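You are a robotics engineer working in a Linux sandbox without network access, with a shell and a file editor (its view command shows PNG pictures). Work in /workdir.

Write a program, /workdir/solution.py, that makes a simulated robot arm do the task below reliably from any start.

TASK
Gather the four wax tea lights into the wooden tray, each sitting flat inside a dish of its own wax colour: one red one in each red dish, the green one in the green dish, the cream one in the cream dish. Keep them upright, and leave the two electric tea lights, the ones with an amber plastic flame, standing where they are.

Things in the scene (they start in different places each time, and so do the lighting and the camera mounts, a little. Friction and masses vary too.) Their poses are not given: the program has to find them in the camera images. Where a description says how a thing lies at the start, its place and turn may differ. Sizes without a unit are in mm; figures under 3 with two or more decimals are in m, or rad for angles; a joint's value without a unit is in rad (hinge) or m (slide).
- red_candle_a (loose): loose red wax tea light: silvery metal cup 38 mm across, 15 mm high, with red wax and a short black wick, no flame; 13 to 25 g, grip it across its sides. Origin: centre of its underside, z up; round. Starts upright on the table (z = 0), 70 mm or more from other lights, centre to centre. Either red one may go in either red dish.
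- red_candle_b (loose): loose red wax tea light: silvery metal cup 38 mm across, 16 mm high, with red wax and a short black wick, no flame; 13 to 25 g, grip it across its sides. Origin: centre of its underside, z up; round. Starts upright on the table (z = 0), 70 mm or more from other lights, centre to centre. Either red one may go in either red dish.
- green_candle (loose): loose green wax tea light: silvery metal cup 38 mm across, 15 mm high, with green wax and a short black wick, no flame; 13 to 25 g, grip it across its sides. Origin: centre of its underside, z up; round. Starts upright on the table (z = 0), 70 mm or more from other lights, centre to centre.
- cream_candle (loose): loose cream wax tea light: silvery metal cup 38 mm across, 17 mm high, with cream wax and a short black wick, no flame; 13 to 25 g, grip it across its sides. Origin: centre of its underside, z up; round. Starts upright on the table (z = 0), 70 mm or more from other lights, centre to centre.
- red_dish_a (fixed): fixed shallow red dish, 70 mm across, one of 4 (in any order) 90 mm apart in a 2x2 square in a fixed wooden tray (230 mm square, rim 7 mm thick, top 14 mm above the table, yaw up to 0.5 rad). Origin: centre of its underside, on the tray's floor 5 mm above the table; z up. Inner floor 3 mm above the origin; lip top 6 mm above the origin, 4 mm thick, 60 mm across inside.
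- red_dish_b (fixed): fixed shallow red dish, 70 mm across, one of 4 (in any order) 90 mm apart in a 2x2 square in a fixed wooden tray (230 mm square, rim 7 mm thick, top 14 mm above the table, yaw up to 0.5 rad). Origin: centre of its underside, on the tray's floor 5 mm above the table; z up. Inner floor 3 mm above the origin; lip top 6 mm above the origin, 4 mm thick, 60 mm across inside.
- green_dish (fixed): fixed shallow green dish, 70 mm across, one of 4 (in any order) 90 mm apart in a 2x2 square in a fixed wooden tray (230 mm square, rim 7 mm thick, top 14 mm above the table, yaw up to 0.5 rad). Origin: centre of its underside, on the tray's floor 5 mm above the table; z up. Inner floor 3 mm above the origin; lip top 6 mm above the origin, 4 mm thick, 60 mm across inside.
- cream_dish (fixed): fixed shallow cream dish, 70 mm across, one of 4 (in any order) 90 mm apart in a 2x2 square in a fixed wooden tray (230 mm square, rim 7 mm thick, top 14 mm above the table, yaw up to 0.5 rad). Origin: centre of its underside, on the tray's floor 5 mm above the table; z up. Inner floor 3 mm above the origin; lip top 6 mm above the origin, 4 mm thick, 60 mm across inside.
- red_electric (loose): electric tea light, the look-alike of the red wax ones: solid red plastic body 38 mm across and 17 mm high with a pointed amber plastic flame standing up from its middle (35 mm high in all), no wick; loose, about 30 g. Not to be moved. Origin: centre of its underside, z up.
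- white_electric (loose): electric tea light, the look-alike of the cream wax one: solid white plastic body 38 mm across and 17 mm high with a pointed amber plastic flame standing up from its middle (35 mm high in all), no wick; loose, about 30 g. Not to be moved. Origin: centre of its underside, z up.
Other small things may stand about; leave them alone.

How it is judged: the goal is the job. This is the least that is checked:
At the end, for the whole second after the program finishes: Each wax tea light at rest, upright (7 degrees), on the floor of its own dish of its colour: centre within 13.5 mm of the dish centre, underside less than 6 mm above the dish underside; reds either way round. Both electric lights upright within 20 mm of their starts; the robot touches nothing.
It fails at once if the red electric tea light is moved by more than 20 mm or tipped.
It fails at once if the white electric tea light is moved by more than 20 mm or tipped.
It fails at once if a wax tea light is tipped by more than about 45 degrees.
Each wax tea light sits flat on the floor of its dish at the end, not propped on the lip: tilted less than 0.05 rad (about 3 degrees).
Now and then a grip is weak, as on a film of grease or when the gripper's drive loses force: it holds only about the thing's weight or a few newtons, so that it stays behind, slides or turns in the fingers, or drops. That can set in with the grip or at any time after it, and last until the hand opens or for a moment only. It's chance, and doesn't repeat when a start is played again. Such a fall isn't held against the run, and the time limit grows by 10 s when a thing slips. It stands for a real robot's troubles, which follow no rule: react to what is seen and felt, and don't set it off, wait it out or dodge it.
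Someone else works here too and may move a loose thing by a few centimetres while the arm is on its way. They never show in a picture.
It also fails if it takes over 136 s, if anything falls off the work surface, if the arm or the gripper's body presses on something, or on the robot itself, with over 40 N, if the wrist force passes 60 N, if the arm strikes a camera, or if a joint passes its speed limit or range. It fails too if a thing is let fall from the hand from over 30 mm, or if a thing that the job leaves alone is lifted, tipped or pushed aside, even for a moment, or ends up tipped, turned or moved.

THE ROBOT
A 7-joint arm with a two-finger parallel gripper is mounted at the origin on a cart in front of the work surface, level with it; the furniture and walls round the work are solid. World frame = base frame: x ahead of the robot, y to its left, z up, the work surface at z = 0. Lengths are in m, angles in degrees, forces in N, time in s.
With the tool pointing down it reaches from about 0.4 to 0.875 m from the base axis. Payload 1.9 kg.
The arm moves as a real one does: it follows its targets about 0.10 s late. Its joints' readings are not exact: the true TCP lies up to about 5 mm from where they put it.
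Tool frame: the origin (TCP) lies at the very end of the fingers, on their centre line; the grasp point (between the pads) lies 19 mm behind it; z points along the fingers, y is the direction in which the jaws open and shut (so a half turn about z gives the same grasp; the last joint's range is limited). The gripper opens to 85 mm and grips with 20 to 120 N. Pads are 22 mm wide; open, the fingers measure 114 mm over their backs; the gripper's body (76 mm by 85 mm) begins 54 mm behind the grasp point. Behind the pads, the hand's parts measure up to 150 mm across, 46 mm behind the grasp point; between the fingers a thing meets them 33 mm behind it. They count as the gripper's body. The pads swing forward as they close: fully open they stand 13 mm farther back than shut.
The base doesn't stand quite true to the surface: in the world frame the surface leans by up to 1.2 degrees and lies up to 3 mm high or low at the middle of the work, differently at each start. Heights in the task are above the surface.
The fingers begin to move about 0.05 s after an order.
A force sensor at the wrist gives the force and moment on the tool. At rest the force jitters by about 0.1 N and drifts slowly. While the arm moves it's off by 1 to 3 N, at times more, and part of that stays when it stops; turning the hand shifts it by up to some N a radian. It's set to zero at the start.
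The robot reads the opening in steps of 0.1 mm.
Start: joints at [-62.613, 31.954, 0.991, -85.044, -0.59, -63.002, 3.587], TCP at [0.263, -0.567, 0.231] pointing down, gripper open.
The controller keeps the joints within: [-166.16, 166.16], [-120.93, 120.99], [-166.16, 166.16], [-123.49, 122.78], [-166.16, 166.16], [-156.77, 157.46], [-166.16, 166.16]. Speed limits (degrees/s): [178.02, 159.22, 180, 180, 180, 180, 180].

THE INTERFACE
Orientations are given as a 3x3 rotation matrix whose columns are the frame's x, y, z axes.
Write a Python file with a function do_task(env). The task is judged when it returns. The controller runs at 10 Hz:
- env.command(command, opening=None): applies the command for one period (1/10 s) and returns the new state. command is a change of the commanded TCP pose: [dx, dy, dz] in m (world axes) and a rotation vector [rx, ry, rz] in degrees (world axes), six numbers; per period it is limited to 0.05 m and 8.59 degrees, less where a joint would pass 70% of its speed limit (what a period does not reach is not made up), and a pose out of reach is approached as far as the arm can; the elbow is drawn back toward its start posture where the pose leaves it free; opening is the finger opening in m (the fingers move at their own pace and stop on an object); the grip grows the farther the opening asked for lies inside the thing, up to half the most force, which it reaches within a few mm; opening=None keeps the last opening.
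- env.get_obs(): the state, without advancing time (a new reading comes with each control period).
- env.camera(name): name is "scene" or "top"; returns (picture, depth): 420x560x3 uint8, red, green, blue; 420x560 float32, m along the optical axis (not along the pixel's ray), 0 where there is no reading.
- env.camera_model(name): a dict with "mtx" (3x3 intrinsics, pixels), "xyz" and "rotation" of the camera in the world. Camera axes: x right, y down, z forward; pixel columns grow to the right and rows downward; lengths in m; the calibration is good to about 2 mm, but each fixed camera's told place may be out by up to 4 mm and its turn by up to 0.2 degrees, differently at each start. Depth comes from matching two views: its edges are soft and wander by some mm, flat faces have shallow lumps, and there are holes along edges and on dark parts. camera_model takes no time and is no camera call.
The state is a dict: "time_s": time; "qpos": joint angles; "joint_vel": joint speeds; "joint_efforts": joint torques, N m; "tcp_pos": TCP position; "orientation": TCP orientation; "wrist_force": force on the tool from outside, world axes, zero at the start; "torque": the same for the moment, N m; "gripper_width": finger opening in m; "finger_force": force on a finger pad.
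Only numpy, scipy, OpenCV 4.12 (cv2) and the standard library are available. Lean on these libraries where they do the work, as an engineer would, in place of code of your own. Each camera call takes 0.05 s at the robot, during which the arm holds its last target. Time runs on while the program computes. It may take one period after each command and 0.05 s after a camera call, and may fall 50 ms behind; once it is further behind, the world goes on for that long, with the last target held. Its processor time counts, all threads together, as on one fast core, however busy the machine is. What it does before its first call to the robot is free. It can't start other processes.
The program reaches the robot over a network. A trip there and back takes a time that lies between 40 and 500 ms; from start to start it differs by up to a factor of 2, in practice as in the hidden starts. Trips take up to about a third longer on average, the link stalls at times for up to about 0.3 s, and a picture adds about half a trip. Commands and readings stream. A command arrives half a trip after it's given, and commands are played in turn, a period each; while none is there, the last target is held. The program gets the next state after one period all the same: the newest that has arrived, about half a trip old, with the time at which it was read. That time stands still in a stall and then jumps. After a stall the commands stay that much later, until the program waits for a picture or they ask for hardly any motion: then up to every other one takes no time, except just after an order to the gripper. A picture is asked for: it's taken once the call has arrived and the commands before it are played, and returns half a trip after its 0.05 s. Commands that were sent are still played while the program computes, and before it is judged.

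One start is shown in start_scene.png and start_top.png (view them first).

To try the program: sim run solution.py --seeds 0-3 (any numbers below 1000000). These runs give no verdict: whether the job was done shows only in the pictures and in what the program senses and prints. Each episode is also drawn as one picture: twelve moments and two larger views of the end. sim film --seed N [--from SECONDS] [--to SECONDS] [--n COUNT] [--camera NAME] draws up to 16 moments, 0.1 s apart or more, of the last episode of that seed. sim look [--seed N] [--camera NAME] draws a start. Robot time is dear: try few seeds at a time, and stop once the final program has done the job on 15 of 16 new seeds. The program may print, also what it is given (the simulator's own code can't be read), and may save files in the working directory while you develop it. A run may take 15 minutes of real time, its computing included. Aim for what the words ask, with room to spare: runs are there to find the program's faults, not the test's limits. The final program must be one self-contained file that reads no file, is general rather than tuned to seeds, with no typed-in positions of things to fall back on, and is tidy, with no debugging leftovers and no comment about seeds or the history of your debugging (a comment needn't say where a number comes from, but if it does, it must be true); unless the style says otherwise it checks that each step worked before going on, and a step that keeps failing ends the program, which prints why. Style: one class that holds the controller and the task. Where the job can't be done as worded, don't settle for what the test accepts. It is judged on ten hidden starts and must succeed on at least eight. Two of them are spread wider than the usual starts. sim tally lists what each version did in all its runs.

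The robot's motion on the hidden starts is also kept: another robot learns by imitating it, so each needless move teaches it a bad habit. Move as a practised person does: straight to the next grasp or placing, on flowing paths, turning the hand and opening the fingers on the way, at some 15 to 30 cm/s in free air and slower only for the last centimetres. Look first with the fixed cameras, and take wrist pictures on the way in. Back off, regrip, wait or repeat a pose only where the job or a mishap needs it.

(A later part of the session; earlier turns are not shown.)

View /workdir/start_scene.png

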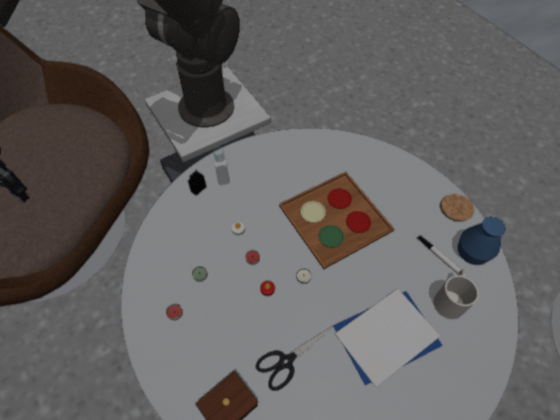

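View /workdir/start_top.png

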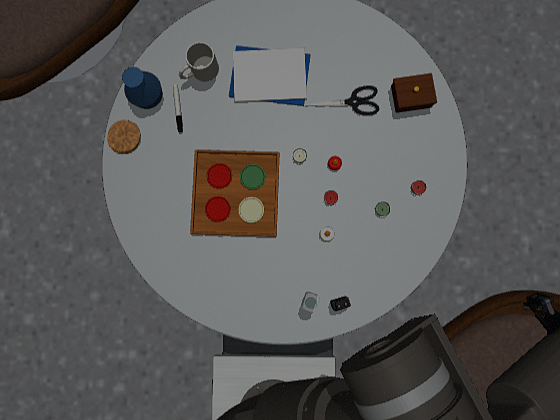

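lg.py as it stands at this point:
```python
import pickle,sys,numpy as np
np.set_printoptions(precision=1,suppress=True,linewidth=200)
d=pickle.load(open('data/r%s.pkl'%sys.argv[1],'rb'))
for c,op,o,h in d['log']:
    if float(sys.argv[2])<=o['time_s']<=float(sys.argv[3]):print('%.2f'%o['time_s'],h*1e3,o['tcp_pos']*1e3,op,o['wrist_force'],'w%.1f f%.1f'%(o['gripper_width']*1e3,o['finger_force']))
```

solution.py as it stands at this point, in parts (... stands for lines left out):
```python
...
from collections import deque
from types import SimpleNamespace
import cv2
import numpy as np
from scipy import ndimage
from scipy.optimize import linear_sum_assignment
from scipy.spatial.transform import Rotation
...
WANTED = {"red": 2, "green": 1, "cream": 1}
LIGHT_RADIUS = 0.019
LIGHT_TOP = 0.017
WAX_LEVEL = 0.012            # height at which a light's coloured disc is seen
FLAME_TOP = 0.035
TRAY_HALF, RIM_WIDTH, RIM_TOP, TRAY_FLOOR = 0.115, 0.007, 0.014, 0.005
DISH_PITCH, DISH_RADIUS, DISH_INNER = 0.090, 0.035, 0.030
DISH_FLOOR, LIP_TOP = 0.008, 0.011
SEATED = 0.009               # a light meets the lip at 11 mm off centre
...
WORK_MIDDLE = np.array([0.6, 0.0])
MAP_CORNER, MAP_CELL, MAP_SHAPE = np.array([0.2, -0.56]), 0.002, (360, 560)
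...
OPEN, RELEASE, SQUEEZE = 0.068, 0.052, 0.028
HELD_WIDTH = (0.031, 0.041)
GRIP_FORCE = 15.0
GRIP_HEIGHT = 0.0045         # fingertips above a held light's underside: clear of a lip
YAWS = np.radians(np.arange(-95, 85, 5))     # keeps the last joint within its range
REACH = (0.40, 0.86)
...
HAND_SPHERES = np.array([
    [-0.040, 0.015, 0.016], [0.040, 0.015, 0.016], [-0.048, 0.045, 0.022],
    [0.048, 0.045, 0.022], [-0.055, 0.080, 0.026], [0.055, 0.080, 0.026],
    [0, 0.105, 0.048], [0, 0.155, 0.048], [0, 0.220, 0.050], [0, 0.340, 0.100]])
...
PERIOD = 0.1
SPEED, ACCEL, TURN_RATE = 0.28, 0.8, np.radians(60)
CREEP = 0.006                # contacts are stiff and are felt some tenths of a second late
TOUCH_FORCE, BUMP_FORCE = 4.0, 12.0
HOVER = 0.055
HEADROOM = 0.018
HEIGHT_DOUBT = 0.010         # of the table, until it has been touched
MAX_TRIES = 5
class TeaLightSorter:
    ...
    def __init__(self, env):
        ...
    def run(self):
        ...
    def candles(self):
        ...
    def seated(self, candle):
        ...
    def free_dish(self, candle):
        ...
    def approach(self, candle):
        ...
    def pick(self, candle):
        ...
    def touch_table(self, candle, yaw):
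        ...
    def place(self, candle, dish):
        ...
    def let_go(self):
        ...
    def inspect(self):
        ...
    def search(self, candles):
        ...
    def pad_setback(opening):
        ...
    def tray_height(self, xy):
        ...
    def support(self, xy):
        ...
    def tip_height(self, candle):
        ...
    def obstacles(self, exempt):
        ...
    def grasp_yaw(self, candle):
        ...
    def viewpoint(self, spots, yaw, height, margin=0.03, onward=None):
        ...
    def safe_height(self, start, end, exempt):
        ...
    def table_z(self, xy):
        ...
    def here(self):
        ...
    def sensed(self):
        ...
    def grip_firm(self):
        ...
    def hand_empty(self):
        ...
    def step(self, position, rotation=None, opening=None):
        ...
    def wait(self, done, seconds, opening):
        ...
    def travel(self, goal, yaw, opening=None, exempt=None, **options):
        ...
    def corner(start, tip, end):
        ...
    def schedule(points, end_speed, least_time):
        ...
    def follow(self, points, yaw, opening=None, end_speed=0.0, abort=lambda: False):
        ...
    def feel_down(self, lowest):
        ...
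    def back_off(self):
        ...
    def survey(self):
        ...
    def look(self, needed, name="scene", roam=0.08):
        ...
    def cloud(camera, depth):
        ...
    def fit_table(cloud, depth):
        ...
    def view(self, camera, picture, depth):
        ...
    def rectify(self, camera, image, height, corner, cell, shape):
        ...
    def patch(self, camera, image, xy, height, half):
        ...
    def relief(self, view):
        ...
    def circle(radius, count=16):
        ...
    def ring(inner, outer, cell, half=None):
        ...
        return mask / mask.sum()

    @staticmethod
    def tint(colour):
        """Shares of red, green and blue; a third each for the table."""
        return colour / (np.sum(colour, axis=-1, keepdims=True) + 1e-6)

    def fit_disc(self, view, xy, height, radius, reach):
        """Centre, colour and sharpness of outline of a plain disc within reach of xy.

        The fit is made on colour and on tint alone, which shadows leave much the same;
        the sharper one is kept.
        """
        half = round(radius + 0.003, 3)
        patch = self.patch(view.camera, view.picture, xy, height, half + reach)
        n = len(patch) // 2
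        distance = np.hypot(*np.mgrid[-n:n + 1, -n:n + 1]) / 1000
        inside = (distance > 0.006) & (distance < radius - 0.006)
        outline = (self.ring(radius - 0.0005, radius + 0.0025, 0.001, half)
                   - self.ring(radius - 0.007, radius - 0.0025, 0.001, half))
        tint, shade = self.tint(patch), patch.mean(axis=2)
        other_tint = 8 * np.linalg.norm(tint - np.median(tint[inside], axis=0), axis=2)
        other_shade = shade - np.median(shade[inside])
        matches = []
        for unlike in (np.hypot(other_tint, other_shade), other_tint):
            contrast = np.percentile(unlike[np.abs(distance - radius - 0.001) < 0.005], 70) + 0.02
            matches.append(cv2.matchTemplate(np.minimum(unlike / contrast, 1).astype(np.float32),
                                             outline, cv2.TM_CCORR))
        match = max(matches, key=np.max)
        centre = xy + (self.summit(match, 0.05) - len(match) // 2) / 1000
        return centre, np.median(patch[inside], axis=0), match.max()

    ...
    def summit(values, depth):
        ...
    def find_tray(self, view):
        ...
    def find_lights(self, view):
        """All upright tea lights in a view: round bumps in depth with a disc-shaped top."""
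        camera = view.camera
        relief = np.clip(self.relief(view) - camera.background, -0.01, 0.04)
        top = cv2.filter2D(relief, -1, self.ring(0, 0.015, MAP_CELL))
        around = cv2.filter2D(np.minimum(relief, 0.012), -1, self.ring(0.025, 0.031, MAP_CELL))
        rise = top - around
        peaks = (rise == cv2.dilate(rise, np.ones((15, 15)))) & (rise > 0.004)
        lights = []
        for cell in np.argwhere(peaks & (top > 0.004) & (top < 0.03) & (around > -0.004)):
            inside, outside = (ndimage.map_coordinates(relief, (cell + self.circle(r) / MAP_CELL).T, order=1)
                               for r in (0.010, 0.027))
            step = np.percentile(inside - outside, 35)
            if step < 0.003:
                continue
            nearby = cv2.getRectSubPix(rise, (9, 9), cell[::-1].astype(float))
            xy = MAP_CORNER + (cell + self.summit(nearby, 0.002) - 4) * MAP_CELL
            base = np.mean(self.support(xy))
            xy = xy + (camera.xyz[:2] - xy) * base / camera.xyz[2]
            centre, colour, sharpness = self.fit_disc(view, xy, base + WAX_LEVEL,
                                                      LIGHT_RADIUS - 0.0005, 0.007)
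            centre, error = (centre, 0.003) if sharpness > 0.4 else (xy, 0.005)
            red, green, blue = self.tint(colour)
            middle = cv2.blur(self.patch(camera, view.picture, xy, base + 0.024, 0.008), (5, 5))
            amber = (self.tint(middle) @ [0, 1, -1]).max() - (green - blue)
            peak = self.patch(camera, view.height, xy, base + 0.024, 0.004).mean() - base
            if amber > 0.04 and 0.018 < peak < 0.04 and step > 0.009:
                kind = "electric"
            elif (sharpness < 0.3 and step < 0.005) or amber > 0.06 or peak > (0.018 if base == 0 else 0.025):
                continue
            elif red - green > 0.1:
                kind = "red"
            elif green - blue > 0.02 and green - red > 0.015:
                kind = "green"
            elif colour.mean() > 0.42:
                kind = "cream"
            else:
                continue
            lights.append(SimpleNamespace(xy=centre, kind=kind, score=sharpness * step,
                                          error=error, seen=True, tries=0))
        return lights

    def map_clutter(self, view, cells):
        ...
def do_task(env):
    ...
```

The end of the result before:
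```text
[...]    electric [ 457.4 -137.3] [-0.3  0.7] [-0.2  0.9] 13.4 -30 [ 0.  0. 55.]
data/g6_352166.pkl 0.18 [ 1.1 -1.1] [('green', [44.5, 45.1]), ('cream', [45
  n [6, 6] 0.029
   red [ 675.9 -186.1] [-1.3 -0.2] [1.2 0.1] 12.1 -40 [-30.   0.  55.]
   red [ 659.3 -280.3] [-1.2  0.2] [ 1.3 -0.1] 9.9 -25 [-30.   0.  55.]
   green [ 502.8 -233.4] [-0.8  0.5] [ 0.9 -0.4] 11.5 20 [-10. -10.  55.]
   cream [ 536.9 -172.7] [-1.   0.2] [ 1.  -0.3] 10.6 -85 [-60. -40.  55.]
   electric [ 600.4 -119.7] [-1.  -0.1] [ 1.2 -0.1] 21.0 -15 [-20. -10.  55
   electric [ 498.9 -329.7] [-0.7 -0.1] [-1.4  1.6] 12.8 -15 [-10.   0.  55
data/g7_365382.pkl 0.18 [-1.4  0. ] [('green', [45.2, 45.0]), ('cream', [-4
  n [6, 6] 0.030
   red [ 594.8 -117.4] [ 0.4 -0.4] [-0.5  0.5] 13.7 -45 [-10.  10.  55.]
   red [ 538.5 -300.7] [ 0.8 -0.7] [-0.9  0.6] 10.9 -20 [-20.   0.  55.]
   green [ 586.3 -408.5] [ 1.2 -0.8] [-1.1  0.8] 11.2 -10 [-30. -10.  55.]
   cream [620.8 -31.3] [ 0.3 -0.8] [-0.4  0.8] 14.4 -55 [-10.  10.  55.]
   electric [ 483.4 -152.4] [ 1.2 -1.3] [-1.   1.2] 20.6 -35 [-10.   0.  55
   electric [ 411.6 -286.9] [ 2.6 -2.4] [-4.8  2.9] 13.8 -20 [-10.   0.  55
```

```bash
cd /workdir; cat > ed.py <<'E'
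s=open('solution.py').read()
def rep(a,b):
    global s
    assert s.count(a)==1,(s.count(a),a)
    s=s.replace(a,b)
def between(a,b,new):
    global s
    i=s.index(a);j=s.index(b,i);s=s[:i]+new+s[j:]
def save():open('solution.py','w').write(s)
E
python3 - <<'E'
from ed import *
rep("radius, reach):","radius, reach, shadowed=False):")
rep("""        The fit is made on colour and on tint alone, which shadows leave much the same;
        the sharper one is kept.""","""        If a shadow may cross the disc, a fit on tint alone is tried too and the sharper one kept.""")
rep("""        matches = []
        for unlike in (np.hypot(other_tint, other_shade), other_tint):""","""        matches = []
        for unlike in [np.hypot(other_tint, other_shade)] + [other_tint] * shadowed:""")
rep("0.0005, 0.007)","0.0005, 0.007, shadowed=True)")
rep("camera.background, -0.01, 0.04)","camera.background, -0.003, 0.04)")
rep(" & (top < 0.03) & (around > -0.004))"," & (top < 0.03))")
rep("            if step < 0.003:\n","            if step < 0.003 or np.linalg.norm(MAP_CORNER + cell * MAP_CELL) < 0.33:\n")
rep("elif (sharpness < 0.3 and step < 0.005) or amber > 0.06 or peak > (0.018 if base == 0 else 0.025):","elif (sharpness < (0.2 if step > 0.005 else 0.35) or amber > 0.06\n                  or peak > (0.018 if base == 0 else 0.025)):")
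save()
E
python3 mkdev.py; sim run dev.py --seeds 0-3
```

```text
seed 0: ran (36.58 s, 0.3 s of it while the program computed)
  peaks (forces smoothed over 0.04 s; joint_speed as a share of its limit): {'wrist_N': 41.59, 'joint_speed': 0.22}
  printed:
    2.8 look True cream at [-20. -10.  55.] yaw -10 unseen [] moved []
    4.7 feel_down -0.7
    5.5 pick True w35.2 f59.3 lvl 6.3 err [ 0.3 -0.5  0.9]
    9.0 feel_down 11.2
    10.7 look True green at [-42.6  31.4  58.4] yaw -34 unseen ['cream'] moved []
    12.1 pick True w35.2 f58.5 lvl 6.3 err [ 1.  -0.2  0.8]
    14.8 feel_down 11.0
    16.6 look True red at [ 17.1 243.2  50.3] yaw -33 unseen [] moved [('cream', [3.4, -2.2])]
    No firm grip on the red light.
    18.9 pick False w46.3 f0.0 lvl 6.3 err [ -2.5 -25.5   0.7]
    19.9 look False red at [-10.   0.  55.] yaw -29 unseen ['red', 'electric'] moved []
    20.7 look True red at [-32.4  23.4  70. ] yaw -29 unseen ['electric'] moved [('red', [2.4, -3.4])]
    21.5 look True red at [-10.   0.  55.] yaw -29 unseen ['electric'] moved []
    No firm grip on the red light.
    23.4 pick False w51.8 f0.0 lvl 6.3 err [ -1.8 -23.3  -0.1]
    24.5 look True red at [-15.6   1.7  55. ] yaw -29 unseen ['electric'] moved [('red', [5.6, -1.7])]
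    No firm grip on the red light.
    26.1 pick False w49.9 f0.0 lvl 6.3 err [ -2.8 -24.2   0.4]
    27.2 look False red at [-10.   0.  55.] yaw -29 unseen ['red', 'red', 'electric'] moved []
    28.0 look True red at [-37.   22.4  70. ] yaw -29 unseen ['electric'] moved [('red', [7.0, -2.4])]
    29.1 look True red at [-10.   0.  55.] yaw -29 unseen ['electric'] moved []
    30.1 pick True w36.1 f18.4 lvl 6.3 err [ -1.5 -24.9   0.5]
    The red light slipped out of the hand.
    31.6 look True red at [-31.7  22.2  70. ] yaw -29 unseen ['electric'] moved [('red', [1.7, 7.8])]
    32.6 look True red at [-10.   0.  55.] yaw -10 unseen ['red', 'electric'] moved []
    33.7 pick True w33.6 f16.5 lvl 6.3 err [ -1.2 -24.9   0.5]
    The red light slipped out of the hand.
    35.1 look True red at [-39.1  16.9  70. ] yaw -10 unseen ['electric'] moved [('red', [-0.9, 3.1])]
    STOP the red light is not in its dish after 5 tries
    file 374300 shift [-5.2  2.7]
    final [('red', [-107.4, -306.1]), ('red', [-53.7, -261.1]), ('green', [-0.6, -0.1]), ('cream', [2.3, -1.7])]
seed 1: ran (25.76 s, 0.29 s of it while the program computed)
  peaks (forces smoothed over 0.04 s; joint_speed as a share of its limit): {'wrist_N': 37.36, 'joint_speed': 0.23}
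  printed:
    2.5 look True green at [ 0.  0. 55.] yaw -10 unseen [] moved []
    4.9 feel_down -4.5
    5.7 pick True w35.2 f59.4 lvl 2.6 err [ 0.4 -0.7  1. ]
    9.9 feel_down 9.7
    11.8 look True red at [-9.5 70.5 53.6] yaw -18 unseen [] moved [('green', [3.7, -2.4])]
    13.1 pick True w34.9 f57.6 lvl 2.6 err [-0.3  0.1  0.6]
    16.1 feel_down 11.3
    17.8 look True cream at [-61.7 167.2  50.6] yaw -25 unseen ['red', 'green'] moved []
    No firm grip on the cream light.
    19.9 pick False w51.8 f0.0 lvl 2.6 err [  9.9 -29.2  -0. ]
    20.9 look False cream at [-10.  10.  55.] yaw -29 unseen ['green', 'cream'] moved [('red', [3.0, -4.1])]
    21.6 look False cream at [-40.  10.  70.] yaw -29 unseen ['cream'] moved []
    21.9 look False cream at [-40.  10.  70.] yaw -29 unseen ['cream'] moved []
    22.8 look False cream at [-60.  30. 130.] yaw -29 unseen ['cream'] moved []
    23.0 look False cream at [-60.  30. 130.] yaw -29 unseen ['cream'] moved [('red', [-2.5, 2.0])]
    24.1 look False cream at [-100.   50.  200.] yaw -29 unseen ['green', 'cream'] moved []
    24.3 look False cream at [-100.   50.  200.] yaw -29 unseen ['green', 'cream'] moved []
    STOP the cream light is nowhere to be seen upright
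    file 398295 shift [ 3.5 -3.2]
    final [('red', [0.3, -2.3]), ('red', [172.7, -345.3])]
seed 2: ran (25.96 s, 0.29 s of it while the program computed)
  peaks (forces smoothed over 0.04 s; joint_speed as a share of its limit): {'wrist_N': 48.4, 'joint_speed': 0.24}; upsets: ['red_candle_a was moved 19 mm at 2.9 s']
  printed:
    3.4 look True red at [-20.   0.  55.] yaw -29 unseen ['electric'] moved [('red', [16.6, -8.1])]
    5.8 feel_down -3.1
    6.7 pick True w34.9 f59.5 lvl 3.9 err [ 0.4 -0.5  0.8]
    10.3 feel_down 9.9
    12.3 look True green at [ 17.6 111.6  51.2] yaw -29 unseen [] moved []
    No firm grip on the green light.
    14.4 pick False w51.8 f0.1 lvl 3.9 err [ -6.7 -41.6   1.7]
    15.4 look False green at [ 0.  0. 55.] yaw -29 unseen ['green'] moved [('cream', [12.7, 7.8])]
    16.4 look True green at [-21.9  15.9  70. ] yaw -29 unseen [] moved [('red', [2.8, -1.3]), ('green', [-8.1, 4.1])]
    17.4 look False green at [ 0.  0. 55.] yaw -29 unseen ['green'] moved []
    18.4 look True green at [-30.  20.  70.] yaw -29 unseen [] moved []
    19.5 look False green at [ 0.  0. 55.] yaw -29 unseen ['green'] moved []
    20.5 look True green at [-30.  20.  70.] yaw -29 unseen [] moved []
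    21.5 look False green at [ 0.  0. 55.] yaw -29 unseen ['green'] moved []
    22.5 look True green at [-30.  20.  70.] yaw -29 unseen [] moved []
    23.5 look False green at [ 0.  0. 55.] yaw -29 unseen ['green'] moved []
    24.5 look True green at [-30.  20.  70.] yaw -29 unseen [] moved []
    STOP the green light keeps moving
    file 355795 shift [-1.6  0.4]
    final [('cream', [-39.5, -257.7]), ('green', [-36.8, -170.2]), ('red', [2.5, -1.4]), ('red', [168.4, -342.3])]
seed 3: ran (28.03 s, 0.28 s of it while the program computed)
  peaks (forces smoothed over 0.04 s; joint_speed as a share of its limit): {'wrist_N': 35.95, 'joint_speed': 0.21}; upsets: ['red_candle_a was moved 25 mm at 1.7 s']
  printed:
    2.9 look True red at [-17.5 -32.8  55. ] yaw -10 unseen ['green', 'electric', 'electric'] moved [('red', [-12.5, 22.8])]
    5.5 feel_down -5.1
    6.3 pick True w34.7 f59.8 lvl 1.9 err [ 0.4 -0.5  1. ]
    9.9 feel_down 11.8
    11.6 look True red at [-60.4 132.7  52.5] yaw -22 unseen ['red'] moved []
    No firm grip on the red light.
    13.6 pick False w51.8 f0.0 lvl 1.9 err [ 11.9 -26.4  -0. ]
    14.5 look True red at [11.8  7.3 55. ] yaw -29 unseen [] moved [('red', [-21.8, 2.7]), ('red', [0.0, -7.6]), ('electric', [1.9, 2.5])]
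    No firm grip on the red light.
    16.4 pick False w50.9 f0.0 lvl 1.9 err [  9.3 -25.8  -0.8]
    17.4 look True red at [ 0.6  5.5 55. ] yaw -29 unseen [] moved [('red', [-10.6, -5.5])]
    No firm grip on the red light.
    19.0 pick False w52.0 f0.0 lvl 1.9 err [  9.4 -26.8  -0.4]
    19.8 look False red at [-10.   0.  55.] yaw -29 unseen ['red'] moved []
    20.6 look True red at [-28.4  14.5  70. ] yaw -29 unseen [] moved [('red', [-11.6, -4.5]), ('red', [-6.7, 9.5])]
    21.3 look False red at [-10.   0.  55.] yaw -29 unseen ['red'] moved [('red', [4.7, -6.5])]
    22.1 look True red at [-40.  10.  70.] yaw -29 unseen [] moved [('red', [2.1, -2.9])]
    22.8 look False red at [-10.   0.  55.] yaw -29 unseen ['red'] moved [('red', [-7.6, 7.8])]
    23.6 look True red at [-40.  10.  70.] yaw -29 unseen ['red'] moved []
    24.4 look False red at [-10.   0.  55.] yaw -29 unseen ['red'] moved [('red', [7.6, -7.9])]
    25.1 look True red at [-40.  10.  70.] yaw -29 unseen [] moved [('red', [-8.0, 8.7])]
    25.9 look False red at [-10.   0.  55.] yaw -29 unseen ['red'] moved [('electric', [-3.0, 0.5])]
    26.6 look True red at [-40.  10.  70.] yaw -29 unseen [] moved [('red', [5.1, -5.0])]
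    STOP the red light keeps moving
    file 349099 shift [ 1.6 -0.7]
    final [('red', [-2.8, -3.9]), ('green', [21.7, -438.5]), ('red', [51.4, -219.5]), ('cream', [31.3, -406.5])]
seed 0 drawn, picture: /workdir/pics/film_18_0.png
seed 1 drawn, picture: /workdir/pics/film_18_1.png
seed 2 drawn, picture: /workdir/pics/film_18_2.png
seed 3 drawn, picture: /workdir/pics/film_18_3.png
4 run
```

```bash
cd /workdir; python3 lg.py 355795 5.3 12.3; python3 lg.py 374300 8.2 9.9;python3 lg.py 374300 11.4 12.5; python3 lg.py 349099 9.2 10.6
```

```text
5.33 [ 554.5 -253.4   -3.6] [ 554.6 -253.7   -5.9] None [ 0.1 -0.   0.1] w68.0 f0.0
5.42 [ 554.5 -253.4   -4.2] [ 554.6 -253.7   -6.5] None [-0.1  0.2  0.3] w68.0 f0.0
5.54 [ 554.5 -253.4   -4.8] [ 554.6 -253.7   -7.2] None [-0.4  0.   0.3] w68.0 f0.0
5.63 [ 554.5 -253.4   -5.4] [ 554.6 -253.7   -7.8] None [-0.2  0.   0.3] w68.0 f0.0
5.74 [ 554.5 -253.4   -6. ] [ 554.7 -253.8   -8. ] None [-2.7  3.2 13.8] w68.0 f6.7
5.84 [ 554.5 -253.4   -6.6] [ 554.7 -253.9   -8. ] None [-4.2  4.7 20.9] w68.0 f10.2
5.94 [ 554.5 -253.4   -7. ] [ 554.7 -253.9   -8.1] None [-6.8  6.8 30.4] w68.0 f14.9
6.05 [ 554.5 -253.4   -4. ] [ 554.7 -253.9   -8.2] None [-9.3  8.8 39.6] w68.0 f19.5
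6.12 [ 554.5 -253.4    1.5] [ 554.7 -253.9   -8.1] None [-8.4  7.6 33.2] w68.0 f16.4
6.24 [ 554.5 -253.4    3.3] [ 554.7 -253.8   -8. ] 0.028 [-3.   3.1 15.6] w68.0 f7.7
6.34 [ 554.5 -253.4    3.3] [ 554.2 -253.4   -6.5] None [ 0.1  0.3 -0.6] w68.0 f0.0
6.45 [ 554.5 -253.4    3.3] [ 554.1 -253.4   -1.4] None [ 0.2 -0.   0.5] w68.0 f0.0
6.54 [ 554.5 -253.4    3.3] [ 554.9 -253.9    1.8] None [ 0.4 -0.4  0.1] w57.4 f0.0
6.61 [ 554.5 -253.4    3.3] [ 554.9 -253.9    2.6] None [-0.1 -0.3 -0.3] w47.4 f0.0
6.73 [ 554.5 -253.4    3.3] [ 554.9 -253.9    3.2] None [-0.5  0.2  2.5] w34.9 f59.5
6.83 [ 554.5 -253.4    3.3] [ 554.8 -253.8    3.2] None [ 0.1 -0.1 -0.3] w34.9 f59.7
6.94 [ 554.5 -253.2    7.3] [ 554.7 -253.8    3.3] None [ 0.1  0.  -0.3] w34.9 f59.7
7.04 [ 554.  -250.    18.7] [ 554.6 -253.7    3.3] None [ 0.1 -0.2 -0.3] w34.9 f59.7
7.10 [ 552.5 -239.4   30.3] [ 554.  -253.5    3.4] None [ 0.  -0.1 -0.4] w34.9 f59.7
7.25 [ 549.6 -220.    37.7] [ 553.  -251.6   10.9] None [-0.7 -0.6 -0.6] w34.9 f59.7
7.35 [ 545.6 -193.1   40. ] [ 557.2 -247.5   25.4] None [-0.4 -0.6 -0.2] w34.9 f59.7
7.44 [ 541.5 -165.4   40. ] [ 557.9 -235.2   37.3] None [ 0.7 -1.9  0.7] w34.9 f59.7
7.50 [ 537.5 -137.7   40. ] [ 554.5 -222.1   41.6] None [ 1.  -0.9  0. ] w34.9 f59.7
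7.63 [ 533.4 -110.    40. ] [ 548.6 -185.6   45.6] None [ 0.6 -0.5  0. ] w34.9 f59.7
7.74 [529.3 -82.3  40. ] [ 544.1 -154.7   45.8] None [ 0.1 -0.4 -0.9] w34.9 f59.7
7.83 [525.2 -54.6  40. ] [ 540.3 -129.    45.9] None [-0.7 -2.2 -0.3] w34.9 f59.7
7.92 [521.1 -26.9  40. ] [ 536.8 -105.7   46.2] None [-0.3 -0.7  0. ] w34.9 f59.7
8.04 [517.    0.7  40. ] [531.7 -70.9  46.8] None [-0.4  0.9  0.1] w34.9 f59.7
8.13 [512.9  28.4  40. ] [527.9 -45.3  47.2] None [0.1 0.  0.4] w34.9 f59.7
8.24 [508.8  56.1  40. ] [523.3 -15.1  47.7] None [ 0.   0.4 -0.5] w34.9 f59.7
8.29 [504.9  82.6  39.9] [521.2  -1.2  47.9] None [-1.   0.3 -0.4] w34.9 f59.7
8.44 [501.7 104.4  37.8] [515.   40.7  48.6] None [ 1.2 -1.4 -0.5] w34.9 f59.7
8.51 [499.3 120.9  33. ] [512.2  59.1  48.9] None [ 0.1 -0.4 -0.4] w34.9 f59.7
8.64 [497.8 130.6  25.4] [506.9  93.2  49.3] None [ 1.4 -0.6 -0.4] w34.9 f59.7
8.72 [497.4 133.6  18.4] [504.2 110.5  49. ] None [ 1.7  0.1 -1.3] w34.9 f59.7
8.82 [497.4 133.9  15.3] [501.8 124.7  45.2] None [ 0.1 -0.1  0.5] w34.9 f59.7
8.95 [497.4 133.9  14.7] [499.9 133.4  32.9] None [-0.6  0.4 -0.8] w34.9 f59.7
9.04 [497.4 133.9  14.1] [499.3 133.2  25.6] None [-0.2 -0.4 -0.5] w34.9 f59.7
9.13 [497.4 133.9  13.5] [499.3 133.   22.6] None [-0.  -0.3 -0.7] w34.9 f59.7
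9.24 [497.4 133.9  12.9] [498.4 132.6  22. ] None [ 0.  -0.  -0.5] w34.9 f59.7
9.34 [497.4 133.9  12.3] [498.2 132.5  21.8] None [ 0.1 -0.1 -0.2] w34.9 f59.7
9.43 [497.4 133.9  11.7] [498.2 132.7  21.4] None [0.5 0.  0.2] w34.9 f59.7
9.54 [497.4 133.9  11.1] [497.6 133.9  20.1] None [ 0.  -0.5 -0.5] w34.9 f59.7
9.62 [497.4 133.9  10.5] [497.4 134.3  19.3] None [-0.2 -0.2 -0.1] w34.9 f59.7
9.73 [497.4 133.9   9.9] [497.2 134.3  18.4] None [ 0.  -0.3 -0.1] w34.9 f59.7
9.83 [497.4 133.9   9.3] [497.4 133.9  17.8] None [ 0.1 -0.1 -0. ] w34.9 f59.7
9.93 [497.4 133.9   8.7] [497.4 133.6  17.3] None [-0.1 -0.3 -0.3] w34.9 f59.7
10.04 [497.4 133.9   8.1] [497.5 133.5  16.8] None [-0.1  0.1  0. ] w34.9 f59.7
10.14 [497.4 133.9   7.5] [497.5 133.5  16.1] None [ 0.1 -0.1 -0.4] w34.9 f59.7
10.22 [497.4 133.9   6.9] [497.5 133.5  15.8] None [-1.4  0.6 14.6] w34.9 f61.3
10.33 [497.4 133.9   6.3] [497.5 133.5  15.7] None [-3.7  0.9 21. ] w34.9 f61.9
10.44 [497.4 133.9   9.9] [497.6 133.4  15.6] 0.052 [-5.4  1.  33.6] w34.9 f63.1
10.53 [497.4 133.9   9.9] [497.6 133.4  15.6] None [-7.5  2.  42.3] w34.9 f64.0
10.64 [497.4 133.9   9.9] [497.6 133.4  15.6] None [-8.4  2.2 47.7] w34.9 f64.5
10.74 [497.4 133.9   9.9] [497.4 133.3  15.2] None [ 0.9  0.3 -0.7] w40.9 f0.0
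10.81 [497.4 133.9   9.9] [497.4 133.3  15.2] None [ 0.4 -0.1  0.2] w50.5 f0.0
10.93 [497.4 133.9   9.9] [497.4 133.3  15.2] None [-0.  -0.4 -0.2] w52.0 f0.0
11.00 [497.3 133.6  13.8] [497.4 133.3  15.2] None [ 0.1 -0.3 -0.2] w52.0 f0.0
11.15 [496.7 130.   24.8] [497.4 133.3  15.2] None [ 0.1 -0.5 -0.4] w52.0 f0.0
11.20 [494.8 118.6  36. ] [497.3 133.3  15.2] None [ 0.6 -0.1 -0.1] w52.0 f0.0
11.34 [491.4  97.7  43.9] [495.6 133.2  19.8] None [-0.3 -0.  -1.1] w52.0 f0.0
11.41 [486.9  70.6  47.4] [495.5 132.5  26.5] None [0.9 0.5 0.3] w52.0 f0.0
11.54 [482.3  43.3  49.2] [494.4 120.3  42.8] 0.068 [0.5 0.3 0.6] w52.0 f0.0
11.62 [478.1  17.7  51. ] [492.6 105.4  49.6] None [ 0.6  1.3 -0.3] w52.0 f0.0
11.74 [474.6  -3.2  52.4] [486.1  71.2  54.9] None [0.2 1.1 1.1] w52.0 f0.0
11.82 [471.9 -19.5  53.6] [482.2  49.2  56.1] None [ 0.3 -0.7  1. ] w54.5 f0.0
8.28 [559.9  11.7  12.3] [560.   11.   21.7] None [-0.7 -0.  -0.1] w35.0 f59.8
8.39 [559.9  11.7  11.7] [559.8  10.9  20.7] None [-0.9 -0.3  0.2] w35.0 f59.8
8.47 [559.9  11.7  11.1] [559.7  10.8  19.9] None [-0.9 -0.2  0.1] w35.0 f59.8
8.58 [559.9  11.7  10.5] [559.6  10.6  19. ] None [-0.7  0.1 -0.3] w35.0 f59.8
8.69 [559.9  11.7   9.9] [559.6  10.8  18.4] None [-0.9 -0.2 -0.1] w35.0 f59.8
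8.78 [559.9  11.7   9.3] [559.6  11.2  17.9] None [-0.8 -0.6  4.3] w35.0 f60.4
8.88 [559.9  11.7   8.7] [559.6  11.1  17.8] None [-2.8  0.7 15.2] w35.0 f61.4
8.99 [559.9  11.7   8.1] [559.8  11.1  17.7] None [-4.   1.5 24.9] w35.0 f62.3
9.07 [559.9  11.7  11.2] [559.8  11.   17.6] 0.052 [-5.   2.  31.5] w35.0 f63.0
9.18 [559.9  11.7  11.2] [560.5  10.8  17.7] None [-3.8 -0.2 21.2] w35.0 f62.0
9.29 [559.9  11.7  11.2] [560.4  11.   17.6] None [-0.3 -0.2  0.8] w42.3 f0.0
9.39 [559.9  11.7  11.2] [560.3  11.2  17.5] None [-1.  -0.   0.1] w52.0 f0.0
9.45 [559.9  11.7  11.2] [560.3  11.3  17.5] None [-0.8 -0.1  0. ] w52.0 f0.0
9.59 [560.1  11.6  14.9] [560.3  11.4  17.5] None [-0.6 -0.2  0.1] w52.0 f0.0
9.67 [563.2  10.1  25.3] [559.7  11.5  17.5] None [-0.7 -0.5  0.3] w52.0 f0.0
9.79 [573.    5.4  36.3] [558.3  11.6  19.5] None [-1.4  0.2 -0.9] w52.0 f0.0
9.88 [591.1  -3.2  44.9] [560.8  11.   27.2] None [-2.   0.1 -0.5] w52.0 f0.0
11.43 [671.5 -46.6  11.5] [662.4 -42.4  35. ] None [ 0.1 -0.9 -1.4] w68.0 f0.0
11.55 [672.  -47.    5.4] [667.  -46.6  21.4] None [-0.4 -0.1 -0.5] w68.0 f0.0
11.62 [672.1 -47.    3.3] [669.1 -47.4  15. ] 0.028 [-0.7 -0.4  0.2] w68.0 f0.0
11.74 [672.1 -47.    3.3] [670.7 -47.3  10.2] None [-0.1 -0.6 -0.3] w68.0 f0.0
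11.84 [672.1 -47.    3.3] [672.  -47.1   9.7] None [-0.4 -0.1 -0.2] w58.7 f0.0
11.94 [672.1 -47.    3.3] [672.5 -47.1   9.5] None [-0.   0.2 -0.2] w43.6 f0.0
12.05 [672.1 -47.    3.3] [673.1 -47.2   9.7] None [-3.6  2.6 24.9] w35.2 f58.5
12.14 [672.1 -47.    3.3] [673.3 -47.4   9.6] None [-3.9  2.6 31.2] w35.2 f59.2
12.25 [672.  -46.9   7.1] [673.6 -47.6   9.7] None [-3.8  1.6 23.2] w35.2 f58.4
12.35 [670.4 -45.   18.2] [674.  -47.5  10. ] None [-0.6  0.3 -0.9] w35.0 f59.7
12.43 [664.6 -38.   30.6] [674.9 -46.9  12.9] None [-0.5  0.7 -1.5] w35.0 f59.7
9.28 [495.3 193.5  12.3] [495.2 193.9  16.2] None [-0.5 -0.2 -0.3] w34.7 f59.7
9.37 [495.3 193.5  11.7] [495.  194.5  15.4] None [-0.7  0.  -0.5] w34.7 f59.7
9.48 [495.3 193.5  11.1] [495.1 194.4  14.3] None [-0.5 -0.3 -0.3] w34.7 f59.7
9.58 [495.3 193.5  10.5] [495.3 194.   13.5] None [-0.3 -0.2 -0.2] w34.7 f59.7
9.67 [495.3 193.5   9.9] [495.5 193.9  13. ] None [-0.2 -0.2 -0.3] w34.7 f59.7
9.77 [495.3 193.5   9.3] [495.6 193.9  12.7] None [-2.6  0.7 14.5] w34.7 f61.3
9.86 [495.3 193.5   8.7] [495.6 193.9  12.6] None [-3.7  0.3 18.6] w34.7 f61.7
9.98 [495.3 193.5  11.8] [495.7 193.9  12.5] 0.052 [-7.   0.1 32.6] w34.7 f63.2
10.07 [495.3 193.5  11.8] [495.7 193.9  12.5] None [-7.2  0.4 35.2] w34.7 f63.4
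10.18 [495.3 193.5  11.8] [495.6 193.9  12.3] None [1.1 0.5 0.8] w41.8 f0.0
10.27 [495.3 193.5  11.8] [495.6 193.8  12.3] None [-0.6 -0.3 -0.1] w51.7 f0.0
10.37 [495.3 193.5  11.8] [495.8 193.8  12.3] None [-0.7 -0.  -0.4] w52.0 f0.0
10.48 [495.4 193.3  15.4] [495.7 194.2  12.2] None [-0.7 -0.  -0.4] w52.0 f0.0
10.58 [496.7 190.1  25.6] [496.2 193.7  12.6] None [ 0.2  0.1 -0.7] w52.0 f0.0
```

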